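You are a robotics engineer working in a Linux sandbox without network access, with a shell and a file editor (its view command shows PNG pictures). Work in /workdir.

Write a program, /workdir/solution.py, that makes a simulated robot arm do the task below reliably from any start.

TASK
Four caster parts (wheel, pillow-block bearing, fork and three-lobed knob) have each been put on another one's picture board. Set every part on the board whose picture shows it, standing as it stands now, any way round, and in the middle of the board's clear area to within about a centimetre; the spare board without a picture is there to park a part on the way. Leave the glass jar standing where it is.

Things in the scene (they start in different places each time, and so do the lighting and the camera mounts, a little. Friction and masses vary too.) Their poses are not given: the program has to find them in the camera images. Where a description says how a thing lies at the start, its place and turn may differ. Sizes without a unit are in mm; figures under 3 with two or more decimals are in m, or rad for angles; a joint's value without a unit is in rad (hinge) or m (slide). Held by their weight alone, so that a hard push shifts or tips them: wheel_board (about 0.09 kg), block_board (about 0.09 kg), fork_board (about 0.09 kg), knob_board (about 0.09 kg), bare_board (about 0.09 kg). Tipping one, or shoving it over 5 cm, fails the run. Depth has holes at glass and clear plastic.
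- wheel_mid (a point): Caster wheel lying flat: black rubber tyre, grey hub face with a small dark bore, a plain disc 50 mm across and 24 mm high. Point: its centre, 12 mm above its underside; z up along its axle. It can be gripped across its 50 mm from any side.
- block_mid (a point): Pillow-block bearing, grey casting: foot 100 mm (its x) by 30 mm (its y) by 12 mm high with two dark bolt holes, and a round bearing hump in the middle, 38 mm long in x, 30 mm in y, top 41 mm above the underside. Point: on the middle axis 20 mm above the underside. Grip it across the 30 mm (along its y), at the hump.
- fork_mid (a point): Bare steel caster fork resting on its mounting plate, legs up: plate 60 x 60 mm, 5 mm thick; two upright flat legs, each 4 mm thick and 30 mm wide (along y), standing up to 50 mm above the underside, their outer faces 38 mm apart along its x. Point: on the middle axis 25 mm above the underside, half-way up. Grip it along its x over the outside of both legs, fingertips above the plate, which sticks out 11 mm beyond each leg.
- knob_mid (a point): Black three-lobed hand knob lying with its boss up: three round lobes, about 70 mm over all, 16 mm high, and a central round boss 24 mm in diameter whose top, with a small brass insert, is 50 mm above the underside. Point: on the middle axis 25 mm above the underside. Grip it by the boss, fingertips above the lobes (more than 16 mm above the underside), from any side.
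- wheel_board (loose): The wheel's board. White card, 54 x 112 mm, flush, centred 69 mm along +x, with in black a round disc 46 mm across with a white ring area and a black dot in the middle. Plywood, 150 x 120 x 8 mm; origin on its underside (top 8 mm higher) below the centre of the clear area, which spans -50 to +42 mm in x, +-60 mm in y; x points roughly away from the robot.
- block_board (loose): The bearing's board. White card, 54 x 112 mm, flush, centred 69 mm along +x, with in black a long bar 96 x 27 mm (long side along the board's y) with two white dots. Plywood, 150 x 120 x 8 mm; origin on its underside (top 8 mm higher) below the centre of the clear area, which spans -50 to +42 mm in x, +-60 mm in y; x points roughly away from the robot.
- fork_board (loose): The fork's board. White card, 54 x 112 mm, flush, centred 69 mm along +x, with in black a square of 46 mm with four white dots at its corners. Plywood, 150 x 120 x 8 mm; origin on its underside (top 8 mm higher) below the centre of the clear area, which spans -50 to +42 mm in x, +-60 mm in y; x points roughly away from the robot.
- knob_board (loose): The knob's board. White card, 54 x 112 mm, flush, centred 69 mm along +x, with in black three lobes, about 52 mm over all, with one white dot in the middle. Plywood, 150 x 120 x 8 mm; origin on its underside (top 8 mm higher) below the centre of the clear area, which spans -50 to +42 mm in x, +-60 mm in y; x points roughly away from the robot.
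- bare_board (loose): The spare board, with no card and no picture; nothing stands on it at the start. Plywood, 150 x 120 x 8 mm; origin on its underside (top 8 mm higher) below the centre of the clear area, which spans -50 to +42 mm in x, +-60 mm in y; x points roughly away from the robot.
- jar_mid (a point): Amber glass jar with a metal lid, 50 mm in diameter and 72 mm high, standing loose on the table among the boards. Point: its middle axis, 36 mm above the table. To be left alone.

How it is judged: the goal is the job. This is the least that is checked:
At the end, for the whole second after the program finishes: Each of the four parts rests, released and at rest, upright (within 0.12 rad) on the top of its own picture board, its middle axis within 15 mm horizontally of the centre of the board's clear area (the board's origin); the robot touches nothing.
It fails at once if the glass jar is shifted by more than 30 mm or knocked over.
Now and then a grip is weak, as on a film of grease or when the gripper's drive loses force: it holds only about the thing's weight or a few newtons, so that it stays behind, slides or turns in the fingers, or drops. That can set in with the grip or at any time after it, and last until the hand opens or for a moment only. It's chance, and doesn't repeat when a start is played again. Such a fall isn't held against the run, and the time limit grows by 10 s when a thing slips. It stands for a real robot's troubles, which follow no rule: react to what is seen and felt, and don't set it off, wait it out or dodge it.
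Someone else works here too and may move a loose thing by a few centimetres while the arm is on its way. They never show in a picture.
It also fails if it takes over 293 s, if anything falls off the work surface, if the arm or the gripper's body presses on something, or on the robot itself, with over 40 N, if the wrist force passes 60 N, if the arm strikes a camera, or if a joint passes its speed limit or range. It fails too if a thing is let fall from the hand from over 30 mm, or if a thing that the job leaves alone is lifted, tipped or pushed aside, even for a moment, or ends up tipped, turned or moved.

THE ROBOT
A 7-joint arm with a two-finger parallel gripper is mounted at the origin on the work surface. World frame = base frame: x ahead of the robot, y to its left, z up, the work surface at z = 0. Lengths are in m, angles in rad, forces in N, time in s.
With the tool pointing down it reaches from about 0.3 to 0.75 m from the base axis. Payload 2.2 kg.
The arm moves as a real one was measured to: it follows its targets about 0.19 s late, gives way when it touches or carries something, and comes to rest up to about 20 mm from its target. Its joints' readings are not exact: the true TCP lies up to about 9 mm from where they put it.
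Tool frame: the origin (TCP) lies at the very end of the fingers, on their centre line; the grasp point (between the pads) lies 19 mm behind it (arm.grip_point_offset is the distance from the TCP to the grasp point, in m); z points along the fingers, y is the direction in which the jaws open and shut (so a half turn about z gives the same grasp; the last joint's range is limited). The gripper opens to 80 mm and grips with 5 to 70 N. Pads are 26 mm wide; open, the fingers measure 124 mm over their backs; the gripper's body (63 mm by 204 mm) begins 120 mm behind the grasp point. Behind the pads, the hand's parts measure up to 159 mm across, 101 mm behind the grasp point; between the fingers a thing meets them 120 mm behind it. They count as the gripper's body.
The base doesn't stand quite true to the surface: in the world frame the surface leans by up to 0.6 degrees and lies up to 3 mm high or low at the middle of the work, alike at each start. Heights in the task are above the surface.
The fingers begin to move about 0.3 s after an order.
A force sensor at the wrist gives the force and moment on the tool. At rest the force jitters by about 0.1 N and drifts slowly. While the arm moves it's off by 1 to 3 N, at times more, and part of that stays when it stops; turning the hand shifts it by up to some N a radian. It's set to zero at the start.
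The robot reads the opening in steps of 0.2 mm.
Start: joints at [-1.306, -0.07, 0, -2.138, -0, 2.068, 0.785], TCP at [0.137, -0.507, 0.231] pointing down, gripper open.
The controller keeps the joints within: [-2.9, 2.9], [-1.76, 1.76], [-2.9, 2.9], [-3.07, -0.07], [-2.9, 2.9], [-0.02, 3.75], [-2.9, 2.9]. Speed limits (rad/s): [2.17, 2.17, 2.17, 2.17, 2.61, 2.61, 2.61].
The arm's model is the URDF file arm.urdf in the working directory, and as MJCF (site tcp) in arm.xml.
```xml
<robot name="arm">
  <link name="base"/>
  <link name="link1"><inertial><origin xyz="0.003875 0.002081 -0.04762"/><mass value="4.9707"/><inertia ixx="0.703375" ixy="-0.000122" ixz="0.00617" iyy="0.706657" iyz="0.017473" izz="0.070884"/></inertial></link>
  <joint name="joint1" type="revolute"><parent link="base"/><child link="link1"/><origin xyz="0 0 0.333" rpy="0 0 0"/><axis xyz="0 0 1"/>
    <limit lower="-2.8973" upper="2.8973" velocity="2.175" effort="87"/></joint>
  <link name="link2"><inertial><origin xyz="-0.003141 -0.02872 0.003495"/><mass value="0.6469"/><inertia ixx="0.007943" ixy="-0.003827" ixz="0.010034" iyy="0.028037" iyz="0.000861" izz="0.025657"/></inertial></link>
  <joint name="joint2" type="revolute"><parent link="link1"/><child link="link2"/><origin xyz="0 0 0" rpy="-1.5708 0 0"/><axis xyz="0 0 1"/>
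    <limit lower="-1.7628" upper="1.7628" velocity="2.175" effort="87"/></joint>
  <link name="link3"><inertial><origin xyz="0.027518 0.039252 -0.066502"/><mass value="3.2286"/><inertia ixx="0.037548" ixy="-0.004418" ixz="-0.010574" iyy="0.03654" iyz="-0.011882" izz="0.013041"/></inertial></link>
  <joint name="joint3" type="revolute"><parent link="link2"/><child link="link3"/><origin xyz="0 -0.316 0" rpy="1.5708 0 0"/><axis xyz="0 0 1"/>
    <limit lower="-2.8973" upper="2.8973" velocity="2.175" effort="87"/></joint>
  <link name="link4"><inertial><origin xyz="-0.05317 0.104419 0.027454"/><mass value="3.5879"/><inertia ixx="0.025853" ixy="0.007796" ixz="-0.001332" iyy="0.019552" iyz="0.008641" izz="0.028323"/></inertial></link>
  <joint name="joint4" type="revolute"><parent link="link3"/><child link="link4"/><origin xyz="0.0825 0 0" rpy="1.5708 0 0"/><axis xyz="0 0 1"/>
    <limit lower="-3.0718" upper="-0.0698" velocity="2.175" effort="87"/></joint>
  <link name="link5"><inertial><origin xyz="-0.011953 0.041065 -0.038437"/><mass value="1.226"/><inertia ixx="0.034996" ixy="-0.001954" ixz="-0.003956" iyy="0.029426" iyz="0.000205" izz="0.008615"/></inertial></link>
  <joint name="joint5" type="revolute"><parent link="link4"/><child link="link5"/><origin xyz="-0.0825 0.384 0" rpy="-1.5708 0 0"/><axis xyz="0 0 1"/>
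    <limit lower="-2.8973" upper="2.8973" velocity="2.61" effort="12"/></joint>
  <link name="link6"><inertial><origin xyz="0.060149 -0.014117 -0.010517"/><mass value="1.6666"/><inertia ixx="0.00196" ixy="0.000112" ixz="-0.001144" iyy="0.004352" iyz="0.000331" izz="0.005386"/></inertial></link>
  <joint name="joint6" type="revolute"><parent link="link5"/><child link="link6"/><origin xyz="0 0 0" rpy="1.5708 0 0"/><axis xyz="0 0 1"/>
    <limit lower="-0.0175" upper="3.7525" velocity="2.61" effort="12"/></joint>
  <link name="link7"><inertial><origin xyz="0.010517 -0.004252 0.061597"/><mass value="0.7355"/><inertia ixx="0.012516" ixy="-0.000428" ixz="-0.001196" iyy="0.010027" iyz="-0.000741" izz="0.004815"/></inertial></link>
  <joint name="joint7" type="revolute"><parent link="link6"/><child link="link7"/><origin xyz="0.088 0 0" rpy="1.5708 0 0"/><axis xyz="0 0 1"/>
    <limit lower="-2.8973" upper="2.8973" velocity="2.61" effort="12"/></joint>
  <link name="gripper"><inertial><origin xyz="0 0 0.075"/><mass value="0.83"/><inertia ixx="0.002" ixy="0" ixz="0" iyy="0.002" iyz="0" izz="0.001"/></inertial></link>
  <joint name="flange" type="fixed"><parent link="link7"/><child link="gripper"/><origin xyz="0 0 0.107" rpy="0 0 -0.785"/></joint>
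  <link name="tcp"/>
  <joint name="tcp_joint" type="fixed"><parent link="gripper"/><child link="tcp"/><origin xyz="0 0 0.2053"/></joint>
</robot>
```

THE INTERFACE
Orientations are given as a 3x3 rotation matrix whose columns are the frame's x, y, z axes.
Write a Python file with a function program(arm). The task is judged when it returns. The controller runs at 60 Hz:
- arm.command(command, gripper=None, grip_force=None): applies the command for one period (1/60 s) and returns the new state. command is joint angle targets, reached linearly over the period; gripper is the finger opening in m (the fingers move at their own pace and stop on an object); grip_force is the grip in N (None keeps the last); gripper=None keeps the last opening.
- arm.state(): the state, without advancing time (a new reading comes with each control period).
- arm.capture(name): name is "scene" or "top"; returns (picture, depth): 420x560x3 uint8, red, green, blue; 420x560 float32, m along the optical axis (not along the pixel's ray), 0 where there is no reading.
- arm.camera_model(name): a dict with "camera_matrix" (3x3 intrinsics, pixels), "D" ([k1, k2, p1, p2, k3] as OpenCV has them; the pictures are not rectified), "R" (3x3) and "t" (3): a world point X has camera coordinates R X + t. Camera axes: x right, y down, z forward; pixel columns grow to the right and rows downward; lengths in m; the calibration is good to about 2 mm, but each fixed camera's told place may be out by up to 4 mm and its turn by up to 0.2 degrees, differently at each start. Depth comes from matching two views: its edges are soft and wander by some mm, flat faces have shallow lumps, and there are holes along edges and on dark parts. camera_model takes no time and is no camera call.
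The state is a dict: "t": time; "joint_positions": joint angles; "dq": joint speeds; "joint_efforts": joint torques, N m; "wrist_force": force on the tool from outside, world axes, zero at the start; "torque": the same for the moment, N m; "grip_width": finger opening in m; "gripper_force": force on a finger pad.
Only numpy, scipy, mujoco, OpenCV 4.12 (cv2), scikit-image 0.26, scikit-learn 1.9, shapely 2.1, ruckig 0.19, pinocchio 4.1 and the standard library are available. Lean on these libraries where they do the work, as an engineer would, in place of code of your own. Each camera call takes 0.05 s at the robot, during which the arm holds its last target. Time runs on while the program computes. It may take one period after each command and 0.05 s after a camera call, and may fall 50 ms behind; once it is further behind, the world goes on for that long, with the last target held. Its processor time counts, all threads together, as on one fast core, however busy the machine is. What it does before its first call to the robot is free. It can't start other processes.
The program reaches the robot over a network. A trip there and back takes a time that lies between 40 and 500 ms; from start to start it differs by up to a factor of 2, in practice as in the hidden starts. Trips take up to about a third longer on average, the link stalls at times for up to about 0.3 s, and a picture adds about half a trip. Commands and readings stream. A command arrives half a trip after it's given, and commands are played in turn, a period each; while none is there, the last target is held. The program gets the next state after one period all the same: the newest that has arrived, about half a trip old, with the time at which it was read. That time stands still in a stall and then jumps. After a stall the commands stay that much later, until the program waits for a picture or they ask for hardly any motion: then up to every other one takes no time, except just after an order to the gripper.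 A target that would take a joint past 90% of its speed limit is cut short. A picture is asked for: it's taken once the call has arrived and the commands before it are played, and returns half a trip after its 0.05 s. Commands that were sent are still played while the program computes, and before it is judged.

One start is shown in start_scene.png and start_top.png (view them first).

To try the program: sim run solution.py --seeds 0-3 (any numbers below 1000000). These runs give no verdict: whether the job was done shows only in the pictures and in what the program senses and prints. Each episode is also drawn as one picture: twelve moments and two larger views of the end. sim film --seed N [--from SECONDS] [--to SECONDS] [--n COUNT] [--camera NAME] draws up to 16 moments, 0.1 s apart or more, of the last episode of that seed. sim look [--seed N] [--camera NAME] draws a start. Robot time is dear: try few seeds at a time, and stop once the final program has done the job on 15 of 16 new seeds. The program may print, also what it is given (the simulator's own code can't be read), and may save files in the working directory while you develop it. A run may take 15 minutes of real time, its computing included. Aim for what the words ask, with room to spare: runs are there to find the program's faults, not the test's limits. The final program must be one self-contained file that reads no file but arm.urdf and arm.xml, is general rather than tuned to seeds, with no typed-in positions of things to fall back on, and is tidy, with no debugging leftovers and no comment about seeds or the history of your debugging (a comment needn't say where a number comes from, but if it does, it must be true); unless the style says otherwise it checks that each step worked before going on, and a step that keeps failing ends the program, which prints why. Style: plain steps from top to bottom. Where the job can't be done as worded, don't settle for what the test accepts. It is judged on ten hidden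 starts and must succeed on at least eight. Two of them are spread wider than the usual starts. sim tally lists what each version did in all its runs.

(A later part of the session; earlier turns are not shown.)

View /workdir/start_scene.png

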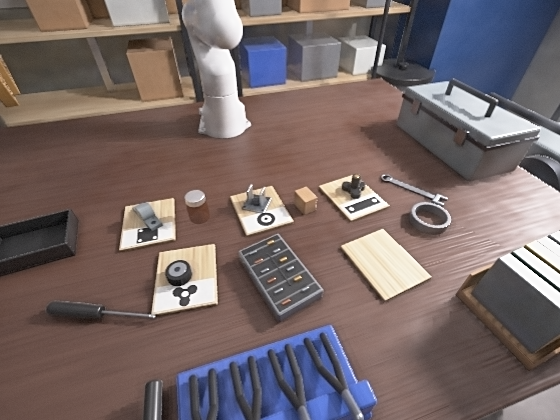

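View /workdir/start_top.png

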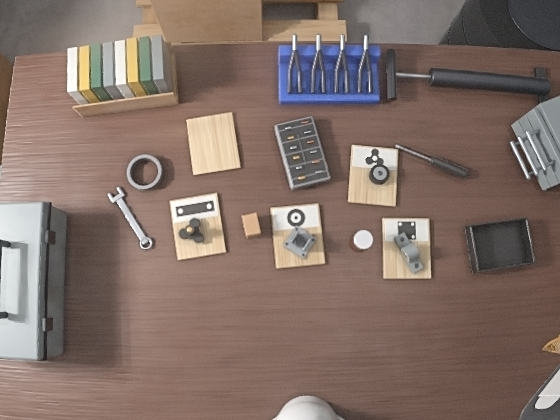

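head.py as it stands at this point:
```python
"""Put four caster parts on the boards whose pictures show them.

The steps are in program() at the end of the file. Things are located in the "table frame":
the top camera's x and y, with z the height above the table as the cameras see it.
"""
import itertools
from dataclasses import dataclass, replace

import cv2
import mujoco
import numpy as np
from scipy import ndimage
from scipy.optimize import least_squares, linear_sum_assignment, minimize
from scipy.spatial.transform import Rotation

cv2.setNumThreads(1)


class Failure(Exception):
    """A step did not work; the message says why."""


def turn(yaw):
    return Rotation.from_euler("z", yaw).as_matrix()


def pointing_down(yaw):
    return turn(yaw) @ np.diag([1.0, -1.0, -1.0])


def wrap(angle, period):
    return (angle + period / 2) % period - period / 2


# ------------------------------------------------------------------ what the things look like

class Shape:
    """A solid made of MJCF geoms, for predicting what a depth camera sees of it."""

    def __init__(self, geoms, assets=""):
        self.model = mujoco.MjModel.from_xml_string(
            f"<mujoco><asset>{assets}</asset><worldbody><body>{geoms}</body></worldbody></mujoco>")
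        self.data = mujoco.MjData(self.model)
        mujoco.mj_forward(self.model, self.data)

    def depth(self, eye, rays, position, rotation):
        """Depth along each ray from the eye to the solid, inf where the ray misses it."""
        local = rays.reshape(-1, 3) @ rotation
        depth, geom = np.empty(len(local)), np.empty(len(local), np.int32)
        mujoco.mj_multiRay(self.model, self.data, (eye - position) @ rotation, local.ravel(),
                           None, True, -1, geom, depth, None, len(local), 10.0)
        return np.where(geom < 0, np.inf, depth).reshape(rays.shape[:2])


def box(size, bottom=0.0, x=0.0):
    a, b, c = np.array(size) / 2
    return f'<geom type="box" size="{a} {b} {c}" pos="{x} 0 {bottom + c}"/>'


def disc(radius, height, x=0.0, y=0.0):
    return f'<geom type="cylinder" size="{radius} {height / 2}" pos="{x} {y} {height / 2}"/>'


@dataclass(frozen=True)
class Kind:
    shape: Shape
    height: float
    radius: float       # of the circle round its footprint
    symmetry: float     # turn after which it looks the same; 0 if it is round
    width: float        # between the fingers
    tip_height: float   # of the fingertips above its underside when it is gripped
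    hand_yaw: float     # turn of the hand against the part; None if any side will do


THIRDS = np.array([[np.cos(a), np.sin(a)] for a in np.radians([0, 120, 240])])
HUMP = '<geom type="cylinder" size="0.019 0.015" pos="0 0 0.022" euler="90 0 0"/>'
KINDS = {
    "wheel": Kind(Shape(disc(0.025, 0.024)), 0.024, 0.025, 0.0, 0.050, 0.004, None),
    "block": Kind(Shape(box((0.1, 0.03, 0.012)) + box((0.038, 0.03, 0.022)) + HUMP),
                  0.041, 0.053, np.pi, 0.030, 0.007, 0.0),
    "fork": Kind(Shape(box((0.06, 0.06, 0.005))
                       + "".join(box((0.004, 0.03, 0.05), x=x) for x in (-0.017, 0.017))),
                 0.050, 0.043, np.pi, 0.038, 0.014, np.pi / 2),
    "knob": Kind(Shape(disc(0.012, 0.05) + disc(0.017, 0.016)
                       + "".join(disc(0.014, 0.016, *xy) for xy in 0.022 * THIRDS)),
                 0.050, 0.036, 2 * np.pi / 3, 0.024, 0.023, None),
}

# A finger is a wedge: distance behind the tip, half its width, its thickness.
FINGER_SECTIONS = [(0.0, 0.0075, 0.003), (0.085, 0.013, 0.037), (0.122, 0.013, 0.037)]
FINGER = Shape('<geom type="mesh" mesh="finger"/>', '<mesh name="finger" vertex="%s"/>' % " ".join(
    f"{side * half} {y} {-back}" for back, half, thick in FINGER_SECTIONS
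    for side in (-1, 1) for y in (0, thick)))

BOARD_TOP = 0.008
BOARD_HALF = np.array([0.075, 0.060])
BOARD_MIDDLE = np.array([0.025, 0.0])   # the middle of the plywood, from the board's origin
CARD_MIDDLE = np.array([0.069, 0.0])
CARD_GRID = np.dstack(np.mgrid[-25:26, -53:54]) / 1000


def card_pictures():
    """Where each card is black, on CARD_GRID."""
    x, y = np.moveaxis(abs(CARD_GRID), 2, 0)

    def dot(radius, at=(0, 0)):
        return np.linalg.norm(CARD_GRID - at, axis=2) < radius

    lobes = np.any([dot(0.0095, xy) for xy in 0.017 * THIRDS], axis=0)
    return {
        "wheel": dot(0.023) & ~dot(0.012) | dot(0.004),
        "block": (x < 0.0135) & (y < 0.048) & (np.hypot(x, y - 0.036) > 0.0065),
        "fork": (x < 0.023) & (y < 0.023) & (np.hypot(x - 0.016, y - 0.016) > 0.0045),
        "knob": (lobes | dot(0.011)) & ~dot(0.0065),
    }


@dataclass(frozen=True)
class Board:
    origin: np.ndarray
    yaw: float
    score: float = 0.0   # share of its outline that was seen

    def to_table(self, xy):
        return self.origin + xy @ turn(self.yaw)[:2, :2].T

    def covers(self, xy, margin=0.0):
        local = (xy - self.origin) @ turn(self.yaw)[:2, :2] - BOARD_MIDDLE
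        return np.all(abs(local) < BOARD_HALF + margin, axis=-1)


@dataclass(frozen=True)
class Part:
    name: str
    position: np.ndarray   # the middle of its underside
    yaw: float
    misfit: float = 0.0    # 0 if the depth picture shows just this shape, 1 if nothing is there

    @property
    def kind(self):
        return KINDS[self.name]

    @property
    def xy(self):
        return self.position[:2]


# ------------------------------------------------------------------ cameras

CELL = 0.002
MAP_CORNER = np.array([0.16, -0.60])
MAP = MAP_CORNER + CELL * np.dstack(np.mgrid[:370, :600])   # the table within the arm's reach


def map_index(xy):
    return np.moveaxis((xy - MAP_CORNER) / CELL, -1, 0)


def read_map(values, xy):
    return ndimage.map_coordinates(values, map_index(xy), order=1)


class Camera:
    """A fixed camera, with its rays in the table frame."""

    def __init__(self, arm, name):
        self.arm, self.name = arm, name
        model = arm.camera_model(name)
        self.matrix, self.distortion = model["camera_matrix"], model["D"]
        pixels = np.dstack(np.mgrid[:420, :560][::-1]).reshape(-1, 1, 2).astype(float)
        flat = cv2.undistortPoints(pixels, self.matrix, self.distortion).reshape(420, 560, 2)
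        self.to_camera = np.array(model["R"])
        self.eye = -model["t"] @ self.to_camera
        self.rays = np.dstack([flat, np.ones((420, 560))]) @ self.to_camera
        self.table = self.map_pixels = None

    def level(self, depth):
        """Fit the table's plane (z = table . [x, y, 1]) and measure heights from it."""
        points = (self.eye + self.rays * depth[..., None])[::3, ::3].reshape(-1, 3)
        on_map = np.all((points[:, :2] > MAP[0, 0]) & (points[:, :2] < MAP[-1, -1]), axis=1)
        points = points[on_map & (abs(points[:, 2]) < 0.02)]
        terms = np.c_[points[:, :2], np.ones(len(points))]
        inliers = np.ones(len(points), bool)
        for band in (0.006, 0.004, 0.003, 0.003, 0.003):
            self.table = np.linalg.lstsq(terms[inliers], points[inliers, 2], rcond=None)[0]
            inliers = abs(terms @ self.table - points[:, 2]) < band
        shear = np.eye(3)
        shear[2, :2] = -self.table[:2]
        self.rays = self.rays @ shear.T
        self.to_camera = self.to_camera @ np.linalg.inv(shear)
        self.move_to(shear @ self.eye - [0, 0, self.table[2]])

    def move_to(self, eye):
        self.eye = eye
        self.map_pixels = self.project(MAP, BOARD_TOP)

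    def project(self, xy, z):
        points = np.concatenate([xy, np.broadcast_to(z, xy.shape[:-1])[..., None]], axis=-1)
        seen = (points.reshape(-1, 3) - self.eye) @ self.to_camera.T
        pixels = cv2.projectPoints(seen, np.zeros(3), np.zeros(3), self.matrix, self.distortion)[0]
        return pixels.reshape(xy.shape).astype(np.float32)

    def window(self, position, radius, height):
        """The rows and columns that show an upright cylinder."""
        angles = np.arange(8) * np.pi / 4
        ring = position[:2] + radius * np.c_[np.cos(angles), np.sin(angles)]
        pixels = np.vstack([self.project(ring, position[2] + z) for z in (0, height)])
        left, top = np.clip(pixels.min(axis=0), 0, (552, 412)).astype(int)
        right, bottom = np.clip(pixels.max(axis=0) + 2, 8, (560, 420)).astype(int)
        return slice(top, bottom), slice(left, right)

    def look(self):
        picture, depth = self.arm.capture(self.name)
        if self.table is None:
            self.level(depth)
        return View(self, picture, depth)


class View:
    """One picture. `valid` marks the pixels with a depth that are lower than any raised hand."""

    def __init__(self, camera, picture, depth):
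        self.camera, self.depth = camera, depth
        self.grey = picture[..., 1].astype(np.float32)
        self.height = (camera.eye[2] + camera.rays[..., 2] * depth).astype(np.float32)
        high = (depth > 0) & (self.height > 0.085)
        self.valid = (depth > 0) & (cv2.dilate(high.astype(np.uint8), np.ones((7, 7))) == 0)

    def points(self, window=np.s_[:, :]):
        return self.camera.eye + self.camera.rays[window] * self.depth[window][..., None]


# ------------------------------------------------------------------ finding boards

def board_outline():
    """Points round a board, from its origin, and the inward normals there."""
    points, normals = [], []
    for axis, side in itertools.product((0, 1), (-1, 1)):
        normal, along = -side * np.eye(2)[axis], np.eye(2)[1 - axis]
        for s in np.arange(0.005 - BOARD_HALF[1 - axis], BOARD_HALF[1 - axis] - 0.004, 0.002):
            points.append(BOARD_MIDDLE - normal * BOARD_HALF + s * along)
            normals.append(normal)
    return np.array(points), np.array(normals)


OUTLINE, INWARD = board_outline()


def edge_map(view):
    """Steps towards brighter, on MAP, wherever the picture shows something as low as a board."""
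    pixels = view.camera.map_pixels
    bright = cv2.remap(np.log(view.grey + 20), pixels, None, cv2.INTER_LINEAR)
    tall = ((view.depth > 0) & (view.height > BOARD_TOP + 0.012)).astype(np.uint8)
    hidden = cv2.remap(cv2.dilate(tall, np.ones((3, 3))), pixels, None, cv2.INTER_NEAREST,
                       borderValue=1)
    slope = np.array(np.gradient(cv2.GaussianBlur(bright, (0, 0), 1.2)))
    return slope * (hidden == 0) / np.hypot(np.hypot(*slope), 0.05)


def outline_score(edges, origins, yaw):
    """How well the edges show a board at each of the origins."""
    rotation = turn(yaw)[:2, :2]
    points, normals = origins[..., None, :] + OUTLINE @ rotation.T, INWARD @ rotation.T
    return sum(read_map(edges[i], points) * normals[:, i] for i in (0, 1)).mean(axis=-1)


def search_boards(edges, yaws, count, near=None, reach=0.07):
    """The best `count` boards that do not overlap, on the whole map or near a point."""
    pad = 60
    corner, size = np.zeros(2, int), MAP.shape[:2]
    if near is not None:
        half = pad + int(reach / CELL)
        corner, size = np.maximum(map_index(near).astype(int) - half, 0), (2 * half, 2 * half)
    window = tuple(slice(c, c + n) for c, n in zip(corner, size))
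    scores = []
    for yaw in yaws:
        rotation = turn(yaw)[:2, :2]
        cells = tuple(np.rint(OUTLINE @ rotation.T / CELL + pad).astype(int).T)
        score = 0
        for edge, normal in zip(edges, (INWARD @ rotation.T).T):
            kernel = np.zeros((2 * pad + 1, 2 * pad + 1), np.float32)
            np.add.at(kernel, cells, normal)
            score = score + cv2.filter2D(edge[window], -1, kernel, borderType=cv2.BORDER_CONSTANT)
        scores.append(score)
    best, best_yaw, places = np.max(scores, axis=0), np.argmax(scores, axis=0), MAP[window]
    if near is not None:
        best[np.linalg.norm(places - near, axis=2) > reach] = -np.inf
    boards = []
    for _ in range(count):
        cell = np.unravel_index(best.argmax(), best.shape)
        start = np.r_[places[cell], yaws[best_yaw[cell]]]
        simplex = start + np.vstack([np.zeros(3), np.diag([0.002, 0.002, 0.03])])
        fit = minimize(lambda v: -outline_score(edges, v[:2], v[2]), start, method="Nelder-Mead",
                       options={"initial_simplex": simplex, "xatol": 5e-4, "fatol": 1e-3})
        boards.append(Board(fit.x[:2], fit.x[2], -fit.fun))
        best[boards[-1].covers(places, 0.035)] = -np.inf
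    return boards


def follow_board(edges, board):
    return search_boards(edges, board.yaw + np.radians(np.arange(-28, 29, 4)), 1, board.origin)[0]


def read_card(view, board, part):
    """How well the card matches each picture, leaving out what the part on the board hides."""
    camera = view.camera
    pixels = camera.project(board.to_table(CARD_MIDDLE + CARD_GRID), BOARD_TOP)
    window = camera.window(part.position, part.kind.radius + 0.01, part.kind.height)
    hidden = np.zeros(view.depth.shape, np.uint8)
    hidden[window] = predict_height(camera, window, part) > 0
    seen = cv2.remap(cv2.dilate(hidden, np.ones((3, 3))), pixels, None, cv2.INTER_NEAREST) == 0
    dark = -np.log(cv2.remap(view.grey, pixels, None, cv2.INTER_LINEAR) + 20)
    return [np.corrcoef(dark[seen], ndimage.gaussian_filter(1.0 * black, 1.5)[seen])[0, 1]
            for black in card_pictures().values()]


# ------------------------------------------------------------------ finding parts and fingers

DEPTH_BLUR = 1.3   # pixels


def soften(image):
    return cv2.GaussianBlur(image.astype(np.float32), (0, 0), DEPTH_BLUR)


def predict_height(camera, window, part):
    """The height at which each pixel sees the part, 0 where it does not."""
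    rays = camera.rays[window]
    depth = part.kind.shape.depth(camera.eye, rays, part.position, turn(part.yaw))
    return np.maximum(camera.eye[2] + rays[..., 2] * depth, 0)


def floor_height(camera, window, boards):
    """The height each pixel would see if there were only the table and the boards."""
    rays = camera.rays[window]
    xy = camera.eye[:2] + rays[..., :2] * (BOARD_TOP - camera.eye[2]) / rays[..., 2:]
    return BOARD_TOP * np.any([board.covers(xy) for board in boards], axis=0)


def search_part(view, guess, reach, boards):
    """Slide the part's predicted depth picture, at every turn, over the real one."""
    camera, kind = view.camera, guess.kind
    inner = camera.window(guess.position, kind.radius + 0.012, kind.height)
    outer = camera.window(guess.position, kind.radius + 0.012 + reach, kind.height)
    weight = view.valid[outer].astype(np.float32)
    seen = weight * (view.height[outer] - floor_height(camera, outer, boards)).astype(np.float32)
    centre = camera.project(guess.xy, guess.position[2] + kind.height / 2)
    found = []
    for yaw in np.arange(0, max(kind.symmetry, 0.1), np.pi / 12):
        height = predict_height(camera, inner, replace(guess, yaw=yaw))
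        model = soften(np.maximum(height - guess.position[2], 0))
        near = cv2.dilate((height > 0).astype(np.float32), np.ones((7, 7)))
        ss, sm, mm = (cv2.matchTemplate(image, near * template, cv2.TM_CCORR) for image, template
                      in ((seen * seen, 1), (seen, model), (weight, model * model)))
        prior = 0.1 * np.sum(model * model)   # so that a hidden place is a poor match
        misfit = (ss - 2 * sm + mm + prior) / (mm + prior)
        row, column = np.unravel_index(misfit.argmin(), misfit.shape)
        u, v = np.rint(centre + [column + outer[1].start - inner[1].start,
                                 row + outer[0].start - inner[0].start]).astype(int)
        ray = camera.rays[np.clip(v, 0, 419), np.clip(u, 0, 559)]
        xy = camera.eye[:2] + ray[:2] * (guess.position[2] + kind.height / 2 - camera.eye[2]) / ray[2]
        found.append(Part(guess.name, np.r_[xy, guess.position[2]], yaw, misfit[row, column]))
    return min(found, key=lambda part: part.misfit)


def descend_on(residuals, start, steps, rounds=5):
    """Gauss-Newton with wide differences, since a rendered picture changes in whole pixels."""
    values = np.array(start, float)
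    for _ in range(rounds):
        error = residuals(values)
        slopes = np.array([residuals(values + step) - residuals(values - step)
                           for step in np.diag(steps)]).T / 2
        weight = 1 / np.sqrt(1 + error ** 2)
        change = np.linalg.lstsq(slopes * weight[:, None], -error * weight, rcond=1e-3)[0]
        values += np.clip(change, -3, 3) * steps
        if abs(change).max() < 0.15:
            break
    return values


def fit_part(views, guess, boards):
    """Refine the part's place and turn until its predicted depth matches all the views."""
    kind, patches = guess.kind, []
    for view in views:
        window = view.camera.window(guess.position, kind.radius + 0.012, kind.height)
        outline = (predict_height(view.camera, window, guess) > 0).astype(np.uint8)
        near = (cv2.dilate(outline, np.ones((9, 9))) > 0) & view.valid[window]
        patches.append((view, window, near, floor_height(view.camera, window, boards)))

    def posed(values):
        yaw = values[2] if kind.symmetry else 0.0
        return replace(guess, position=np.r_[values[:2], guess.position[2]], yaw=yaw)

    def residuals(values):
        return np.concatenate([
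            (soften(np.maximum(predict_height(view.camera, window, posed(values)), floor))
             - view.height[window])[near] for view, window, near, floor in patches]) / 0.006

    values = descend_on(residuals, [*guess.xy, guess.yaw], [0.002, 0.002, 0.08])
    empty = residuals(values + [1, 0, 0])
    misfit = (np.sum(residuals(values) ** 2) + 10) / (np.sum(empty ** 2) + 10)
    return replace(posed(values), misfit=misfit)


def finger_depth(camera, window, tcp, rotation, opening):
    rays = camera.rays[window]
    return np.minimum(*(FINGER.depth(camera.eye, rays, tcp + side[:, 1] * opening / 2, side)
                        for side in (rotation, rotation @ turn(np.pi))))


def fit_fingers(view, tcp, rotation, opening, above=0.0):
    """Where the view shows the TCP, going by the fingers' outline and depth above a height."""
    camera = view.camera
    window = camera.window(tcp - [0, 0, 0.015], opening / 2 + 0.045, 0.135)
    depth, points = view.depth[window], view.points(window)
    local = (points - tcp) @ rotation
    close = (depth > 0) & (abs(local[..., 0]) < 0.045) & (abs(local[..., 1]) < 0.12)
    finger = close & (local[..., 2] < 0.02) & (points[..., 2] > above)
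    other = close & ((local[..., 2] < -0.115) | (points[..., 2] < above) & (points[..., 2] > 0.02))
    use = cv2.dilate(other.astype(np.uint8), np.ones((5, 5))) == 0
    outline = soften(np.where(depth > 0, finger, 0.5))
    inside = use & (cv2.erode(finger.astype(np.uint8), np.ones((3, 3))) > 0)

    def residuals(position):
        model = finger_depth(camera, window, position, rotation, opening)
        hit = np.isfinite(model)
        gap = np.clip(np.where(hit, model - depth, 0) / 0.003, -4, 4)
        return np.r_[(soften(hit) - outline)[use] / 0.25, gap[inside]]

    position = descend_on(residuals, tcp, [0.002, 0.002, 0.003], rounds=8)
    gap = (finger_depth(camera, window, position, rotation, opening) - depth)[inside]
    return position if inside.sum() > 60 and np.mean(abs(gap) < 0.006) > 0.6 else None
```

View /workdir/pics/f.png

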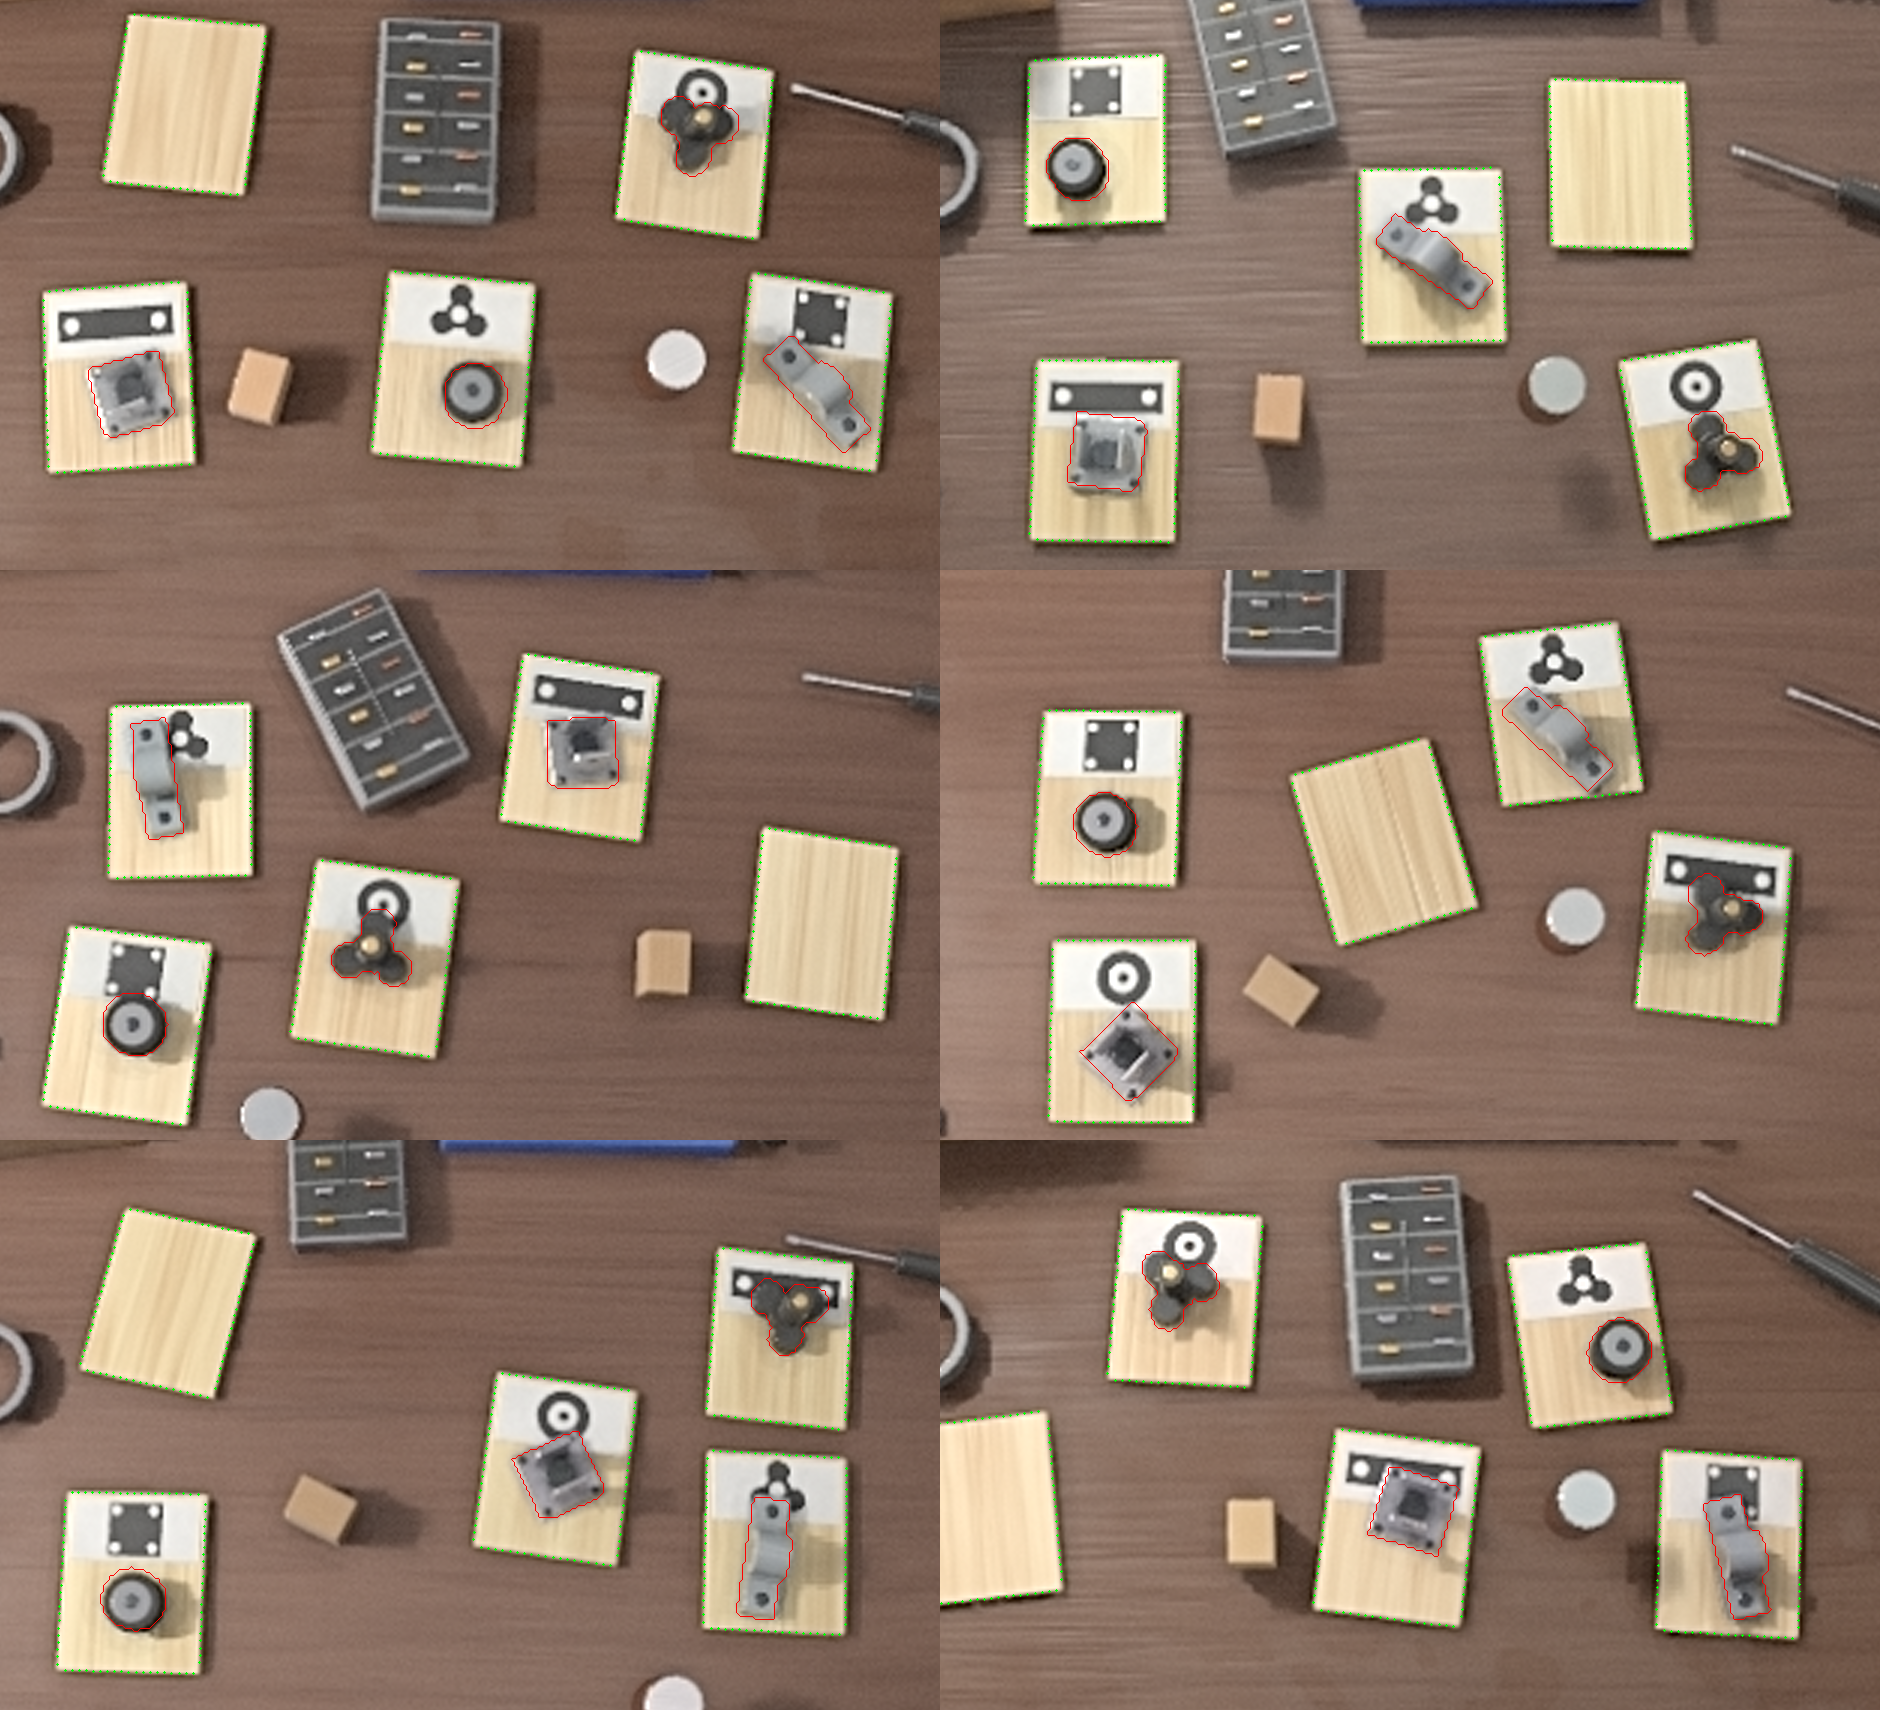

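```bash
cd /workdir; cat > motion.py <<'E'

# ------------------------------------------------------------------ moving the arm

PERIOD = 1 / 60
LINK_DELAY = 0.7   # longest usual time from giving a command to reading its effect

# The servo is a spring in joint space plus one at the flange, and the joints have dry friction.
# The figures are fitted to joint efforts that were logged on this arm.
JOINT_STIFFNESS = np.diag([36.0, 31, 50, 25, 35, 25, 10])
FLANGE_STIFFNESS = np.diag([415.0, 415, 415, 15, 15, 15])
FRICTION = np.array([0.65, 0.95, 0, 0.95, 0, 0.80, 0.43])
FRICTION_BIAS = np.array([0, -1.5, 0, 0.87, 0, 0, 0.08])
FLANGE_TO_TCP = 0.2053
MOVED_JOINTS = [0, 1, 3, 4, 5, 6]   # the third joint stays as it is


class Robot:
    """Moves the hand, pointing down, along paths in the robot's own frame."""

    def __init__(self, arm):
        self.arm = arm
        self.model = mujoco.MjModel.from_xml_path("arm.xml")
        self.data = mujoco.MjData(self.model)
        self.state = arm.state()
        self.joints = np.array(self.state["joint_positions"])
        self.position, rotation = self.pose()
        self.yaw = np.arctan2(rotation[1, 0], rotation[0, 0])
        self.sliding = np.zeros(7)   # the way each joint last moved, -1 to 1

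    def kinematics(self, joints):
        self.data.qpos[:] = joints
        mujoco.mj_kinematics(self.model, self.data)
        mujoco.mj_comPos(self.model, self.data)
        jacobian = np.zeros((6, 7))
        mujoco.mj_jacSite(self.model, self.data, jacobian[:3], jacobian[3:], 0)
        return self.data.site_xpos[0].copy(), self.data.site_xmat[0].reshape(3, 3).copy(), jacobian

    def pose(self):
        """The TCP's position and rotation by the newest joint readings."""
        return self.kinematics(self.state["joint_positions"])[:2]

    def step(self, position, yaw, **gripper):
        """Aim at a pose for one period, leading the servo by its friction and its lag."""
        joints, goal = self.joints.copy(), pointing_down(yaw)
        for _ in range(2):
            tcp, rotation, jacobian = self.kinematics(joints)
            error = np.r_[position - tcp, Rotation.from_matrix(goal @ rotation.T).as_rotvec()]
            joints[MOVED_JOINTS] += np.linalg.solve(jacobian[:, MOVED_JOINTS], error)
        change = joints - self.joints
        if abs(change).max() > 0.04 or np.any(abs(joints - self.model.jnt_range.mean(axis=1))
                                              > np.ptp(self.model.jnt_range, axis=1) / 2 - 0.05):
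            raise Failure("the arm cannot reach that far")
        self.sliding = np.clip(self.sliding + np.clip(change / 0.0007, -0.25, 0.25), -1, 1)
        jacobian[:3] -= np.cross(jacobian[3:].T, FLANGE_TO_TCP * rotation[:, 2]).T
        stiffness = JOINT_STIFFNESS + jacobian.T @ FLANGE_STIFFNESS @ jacobian
        lead = np.linalg.solve(stiffness, FRICTION * self.sliding + FRICTION_BIAS)
        self.state = self.arm.command(joints + lead + 0.09 * change / PERIOD, **gripper)
        self.joints, self.position, self.yaw = joints, np.array(position), yaw

    def hold(self, seconds, until=lambda: False):
        end = self.state["t"] + seconds
        while self.state["t"] < end and not until():
            self.step(self.position, self.yaw)

    def follow(self, points, yaw=None, speed=0.22, stop=lambda: False):
        """Run smoothly through the points at a mean speed; False if `stop` ended the move."""
        points = np.vstack([self.position, points])
        along = np.r_[0, np.cumsum(np.linalg.norm(np.diff(points, axis=0), axis=1))]
        start_yaw, swing = self.yaw, 0.0 if yaw is None else yaw - self.yaw
        seconds = 0.35 + max(along[-1] / speed, abs(swing) / 0.8)
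        for u in np.linspace(0, 1, int(seconds / PERIOD))[1:]:
            share = u ** 3 * (10 - 15 * u + 6 * u * u)
            position = [np.interp(share * along[-1], along, axis) for axis in points.T]
            self.step(np.array(position), start_yaw + share * swing)
            if stop():
                return False
        return True

    def settle(self, stop=lambda: False):
        self.hold(LINK_DELAY, until=stop)
        self.hold(1.0, until=lambda: stop() or abs(self.state["dq"]).max() < 0.015)

    def trim(self, target, tolerance=0.002):
        """Nudge the aim until the joint readings put the TCP at the target."""
        for _ in range(2):
            error = target - self.pose()[0]
            if np.linalg.norm(error) > tolerance:
                self.follow(self.position + np.clip(error, -0.01, 0.01), speed=0.05)
                self.settle()

    def pushed(self, newtons):
        """A test for whether the wrist force has changed by this much since now."""
        rest = self.state["wrist_force"]
        return lambda: np.linalg.norm(self.state["wrist_force"] - rest) > newtons

    def feel_down(self, distance):
        """Lower the hand slowly until something bears it; False if nothing does."""
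        rest, floor = self.state["wrist_force"][2], self.position[2] - distance

        def borne():
            return self.state["wrist_force"][2] - rest > 3.0

        while self.position[2] > floor and not borne():
            self.step(self.position - [0, 0, 0.012 * PERIOD], self.yaw)
        self.hold(LINK_DELAY, until=borne)
        touched = borne()
        if touched:
            self.follow(np.r_[self.position[:2], self.pose()[0][2]])
        return touched

    def set_fingers(self, opening, force=None):
        self.step(self.position, self.yaw, gripper=opening, grip_force=force)

    def wait_for_fingers(self):
        self.hold(LINK_DELAY + 0.4)
        for _ in range(12):
            width = self.state["grip_width"]
            self.hold(0.15)
            if abs(self.state["grip_width"] - width) < 0.0005:
                break
        return self.state["grip_width"]

E
python - <<'E'
s=open('head.py').read()
a=s.index('def finger_depth');
s=s[:a]+'''def fit_fingers(view, tcp, rotation, opening, above=0.0):
    """Where the view shows the TCP, going by what it shows of the fingers above a height."""
    camera = view.camera
    window = camera.window(tcp - [0, 0, 0.015], opening / 2 + 0.045, 0.135)
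    depth, points = view.depth[window], view.points(window)
    local = (points - tcp) @ rotation
    close = (depth > 0) & (abs(local[..., 0]) < 0.045) & (abs(local[..., 1]) < 0.12)
    finger = close & (local[..., 2] < 0.02) & (points[..., 2] > above)
    other = close & ((local[..., 2] < -0.115) | (points[..., 2] < above) & (points[..., 2] > 0.02))
    use = cv2.dilate(other.astype(np.uint8), np.ones((5, 5))) == 0
    outline = soften(np.where(depth > 0, finger, 0.5))
    surface = points[use & (cv2.erode(finger.astype(np.uint8), np.ones((3, 3))) > 0)]
    if len(surface) < 60:
        return None

    def distances(position):
        local = (surface - position) @ rotation
        local[:, 1] = abs(local[:, 1]) - opening / 2
        return np.max(local @ FINGER_FACES[:, :3].T + FINGER_FACES[:, 3], axis=1)

    def residuals(values):
        hit = [np.isfinite(FINGER.depth(camera.eye, camera.rays[window],
                                        values[:3] + side[:, 1] * opening / 2, side))
               for side in (rotation, rotation @ turn(np.pi))]
        model = soften(hit[0] | hit[1])
        model += values[3] * model * (1 - model)   # depth pictures fatten what is in front
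        return np.r_[(model - outline)[use] / 0.25, distances(values[:3]) / 0.002]

    position = descend_on(residuals, [*tcp, 0], [0.002, 0.002, 0.003, 0.3], rounds=8)[:3]
    return position if np.mean(abs(distances(position)) < 0.004) > 0.7 else None

'''
a=s.index('FINGER = Shape');b=s.index('BOARD_TOP =')
s=s[:a]+'''FINGER_CORNERS = np.array([(side * half, y, -back) for back, half, thick in FINGER_SECTIONS
                           for side in (-1, 1) for y in (0, thick)])
FINGER_FACES = ConvexHull(FINGER_CORNERS).equations
FINGER = Shape('<geom type="mesh" mesh="finger"/>',
               f'<mesh name="finger" vertex="{" ".join(map(str, FINGER_CORNERS.flat))}"/>')

'''+s[b:]
s=s.replace("from scipy.spatial.transform","from scipy.spatial import ConvexHull\nfrom scipy.spatial.transform").replace("least_squares, ","")
open('head.py','w').write(s)
E
cat > tail2.py <<'E'
import pickle
def program(arm):
    np.set_printoptions(precision=1,suppress=True,linewidth=170)
    T,S=Camera(arm,'top'),Camera(arm,'scene');tv=T.look();sv=S.look();r=Robot(arm)
    B=search_boards(edge_map(tv),np.radians(np.arange(-48,49,8)),5)
    bare=min(B,key=lambda b:search_part(tv,Part('wheel',np.r_[b.origin,BOARD_TOP],0),.04,B).misfit*-1)
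    rec=[]
    def go(p,y):
        p=np.array(p);r.follow(p,y);r.settle();e=r.pose()[0]-p;r.trim(p);P,R=r.pose()
        print(round(r.state['t'],1),p*1e3,'err',e*1e3,(P-p)*1e3,'rot',Rotation.from_matrix(R@pointing_down(y).T).as_rotvec()*1e3,r.state['wrist_force'],end=' ')
        v=S.look();P[2]-=S.table@np.r_[P[:2],1];x=fit_fingers(v,P,R,r.state['grip_width'])
        rec.append((v.depth,P,R,r.state['grip_width']))
        print('hand',None if x is None else (x-P)*1e3)
    go([.42,-.25,.13],0)
    go([.45,.25,.13],-.6)
    for y in(1.5,.7,0): go([*bare.origin,.13],y)
    r.follow([*bare.origin,.03],speed=.08);r.settle();print((r.pose()[0]-r.position)*1e3)
    rest=r.state['wrist_force'][2]
    st=r.step;tr=[]
    def step(*a,**k): st(*a,**k);tr.append((r.state['t'],r.position[2]*1e3,r.pose()[0][2]*1e3,r.state['wrist_force'][2]-rest))
    r.step=step
    print(r.feel_down(.04));r.settle();r.step=st;print(np.array(tr[::15]).T)
    P=r.pose()[0];print('touch offset z',(BOARD_TOP-(P[2]-S.table@np.r_[P[:2],1]))*1e3)
    r.follow([*bare.origin,.13],speed=.1)
    pickle.dump((rec,sv.depth,arm.camera_model('scene')),open(f'data/h{int(abs(S.eye[1])*1e6)}.pkl','wb'))
E
cat head.py motion.py tail2.py > exp2.py; sim run exp2.py --seeds 0-2
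```

```text
seed 0: ran (32.22 s, 0.71 s of it while the program computed)
  peaks (forces smoothed over 0.04 s; joint_speed as a share of its limit): {'wrist_N': 7.34, 'joint_speed': 0.55}
  printed:
    6.7 [ 420. -250.  130.] err [ 1.8  1.5 -0.1] [ 0.3  0.8 -0. ] rot [-0.1 -0.   0.9] [-0.8 -0.   0. ] hand [-3.   0.5 -0.9]
    12.9 [450. 250. 130.] err [-1.8  1.8 -0.8] [-0.2  0.3  0.3] rot [-2.   3.7  1.3] [-0.2  0.1  0.1] hand [-4.3  2.4 -3.5]
    17.3 [677.8 243.1 130. ] err [ 0.4  0.9 -1.3] [ 0.4  0.9 -1.3] rot [ 1.5  0.6 -0.7] [-0.5 -0.8  0.1] hand [-2.9  2.5 -2.8]
    20.1 [677.8 243.1 130. ] err [ 0.5  0.9 -1. ] [ 0.5  0.9 -1. ] rot [1.6 0.4 1.9] [-0.6 -0.6  0. ] hand [-1.4  0.7  1.1]
    22.7 [677.8 243.1 130. ] err [ 0.3  0.8 -1.1] [ 0.3  0.8 -1.1] rot [1.3 1.2 0.9] [-0.5 -0.2 -0. ] hand [-3.2  2.3 -1.7]
    [-0.6  0.6 -3.7]
    True
    [[25.7 26.  26.2 26.5 26.7 26.9 27.2 27.5 27.7 28.  28.2 28.4 28.7]
     [29.8 26.8 23.8 20.8 17.8 14.8 11.8  8.8  5.8 10.2 16.4 16.4 16.4]
     [26.3 26.3 26.3 26.3 24.8 21.8 18.5 16.6 16.5 16.3 16.1 16.  16.6]
     [ 0.3  0.4  0.3  0.5 -0.  -0.1  0.3  2.3  2.2  4.   5.6  7.1  1.8]]
    touch offset z -1.6148454358800615
seed 1: ran (31.75 s, 1.17 s of it while the program computed)
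  peaks (forces smoothed over 0.04 s; joint_speed as a share of its limit): {'wrist_N': 7.14, 'joint_speed': 0.71}
  printed:
    6.5 [ 420. -250.  130.] err [ 2.   1.5 -0.1] [ 0.3  0.7 -0. ] rot [-0.1 -0.   0.8] [-0.3  0.7  0.1] hand [-0.8  1.9 -8.7]
    12.5 [450. 250. 130.] err [-1.8  1.8 -0.8] [-0.2  0.3  0.3] rot [-1.9  3.7  1.3] [0.2 0.1 0.1] hand [-2.8  4.5 -6.7]
    16.7 [ 623.9 -170.2  130. ] err [-0.4 -1.4 -1.1] [-0.4 -1.4 -1.1] rot [ 1.   2.5 -1.8] [-0.4  0.6  0.2] hand [ 0.8  2.9 -8.4]
    19.4 [ 623.9 -170.2  130. ] err [-0.  -1.4 -0.8] [-0.  -1.4 -0.8] rot [0.8 1.8 0.2] [-0.   0.4  0.2] hand [ -1.    3.2 -12.7]
    22.1 [ 623.9 -170.2  130. ] err [ 0.  -1.5 -0.7] [ 0.  -1.5 -0.7] rot [0.8 1.6 0.4] [0.2 0.7 0.1] hand [ -0.9   3.2 -11. ]
    [-0.6 -1.3 -3.1]
    True
    [[25.1 25.4 25.6 25.9 26.1 26.4 26.6 26.8 27.1 27.4 27.6 27.8 28.1 28.4]
     [29.8 26.8 23.8 20.8 17.8 14.8 11.8  8.8  5.8  2.8  3.2 11.9 11.9 11.9]
     [26.9 26.9 27.  26.2 23.3 19.9 17.6 14.9 12.  12.  11.8 11.6 11.6 12.5]
     [-0.1 -0.1 -0.2 -0.  -0.2 -0.4 -0.6  0.   2.5  2.4  4.   5.4  5.8 -0.3]]
    touch offset z -8.696579139741264
seed 2: ran (34.03 s, 0.89 s of it while the program computed)
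  peaks (forces smoothed over 0.04 s; joint_speed as a share of its limit): {'wrist_N': 5.87, 'joint_speed': 0.79}
  printed:
    7.1 [ 420. -250.  130.] err [ 1.8  1.5 -0.1] [0.2 0.6 0. ] rot [-0.1 -0.1  0.7] [0.1 0.  0.1] hand [-1.1  2.8 -6.1]
    12.4 [450. 250. 130.] err [-1.9  1.8 -0.8] [ 0.9 -1.6  0.3] rot [-1.9  3.7 -0.3] [ 0.2 -0.   0.3] hand [-3.8  4.4 -6.7]
    18.0 [ 472.5 -296.5  130. ] err [-1.6 -1.7 -1. ] [1.  1.4 0. ] rot [2.  3.9 0.5] [-0.3 -0.3  0.2] hand [ 1.1  3.7 -9.8]
    21.1 [ 472.5 -296.5  130. ] err [-0.  -0.7 -0.4] [-0.  -0.7 -0.4] rot [1.  2.2 1.3] [-0.1  0.6  0.2] hand [-1.7  3.1 -9.8]
    24.0 [ 472.5 -296.5  130. ] err [ 0.2 -1.1 -0.3] [ 0.2 -1.1 -0.3] rot [0.3 1.2 0.3] [0.  0.  0.3] hand [-0.5  4.  -9.3]
    [-1.  -0.4 -1.7]
    True
    [[27.2 27.4 27.6 27.9 28.1 28.4 28.6 28.9 29.1 29.4 29.6 29.9 30.2 30.4]
     [29.8 26.8 23.8 20.8 17.8 14.8 11.8  8.8  5.8  2.8  2.8 10.  10.  10. ]
     [28.3 28.3 28.3 28.2 26.9 23.8 20.7 17.3 15.3 11.5  9.9  9.9  9.7  9.9]
     [ 0.1  0.2  0.2  0.1  0.2  0.4 -0.2  0.1  0.1  0.1  3.   3.7  5.7  3.3]]
    touch offset z -6.7121336937038985
seed 0 drawn, picture: /workdir/pics/film_12_0.png
seed 1 drawn, picture: /workdir/pics/film_12_1.png
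seed 2 drawn, picture: /workdir/pics/film_12_2.png
3 run
```

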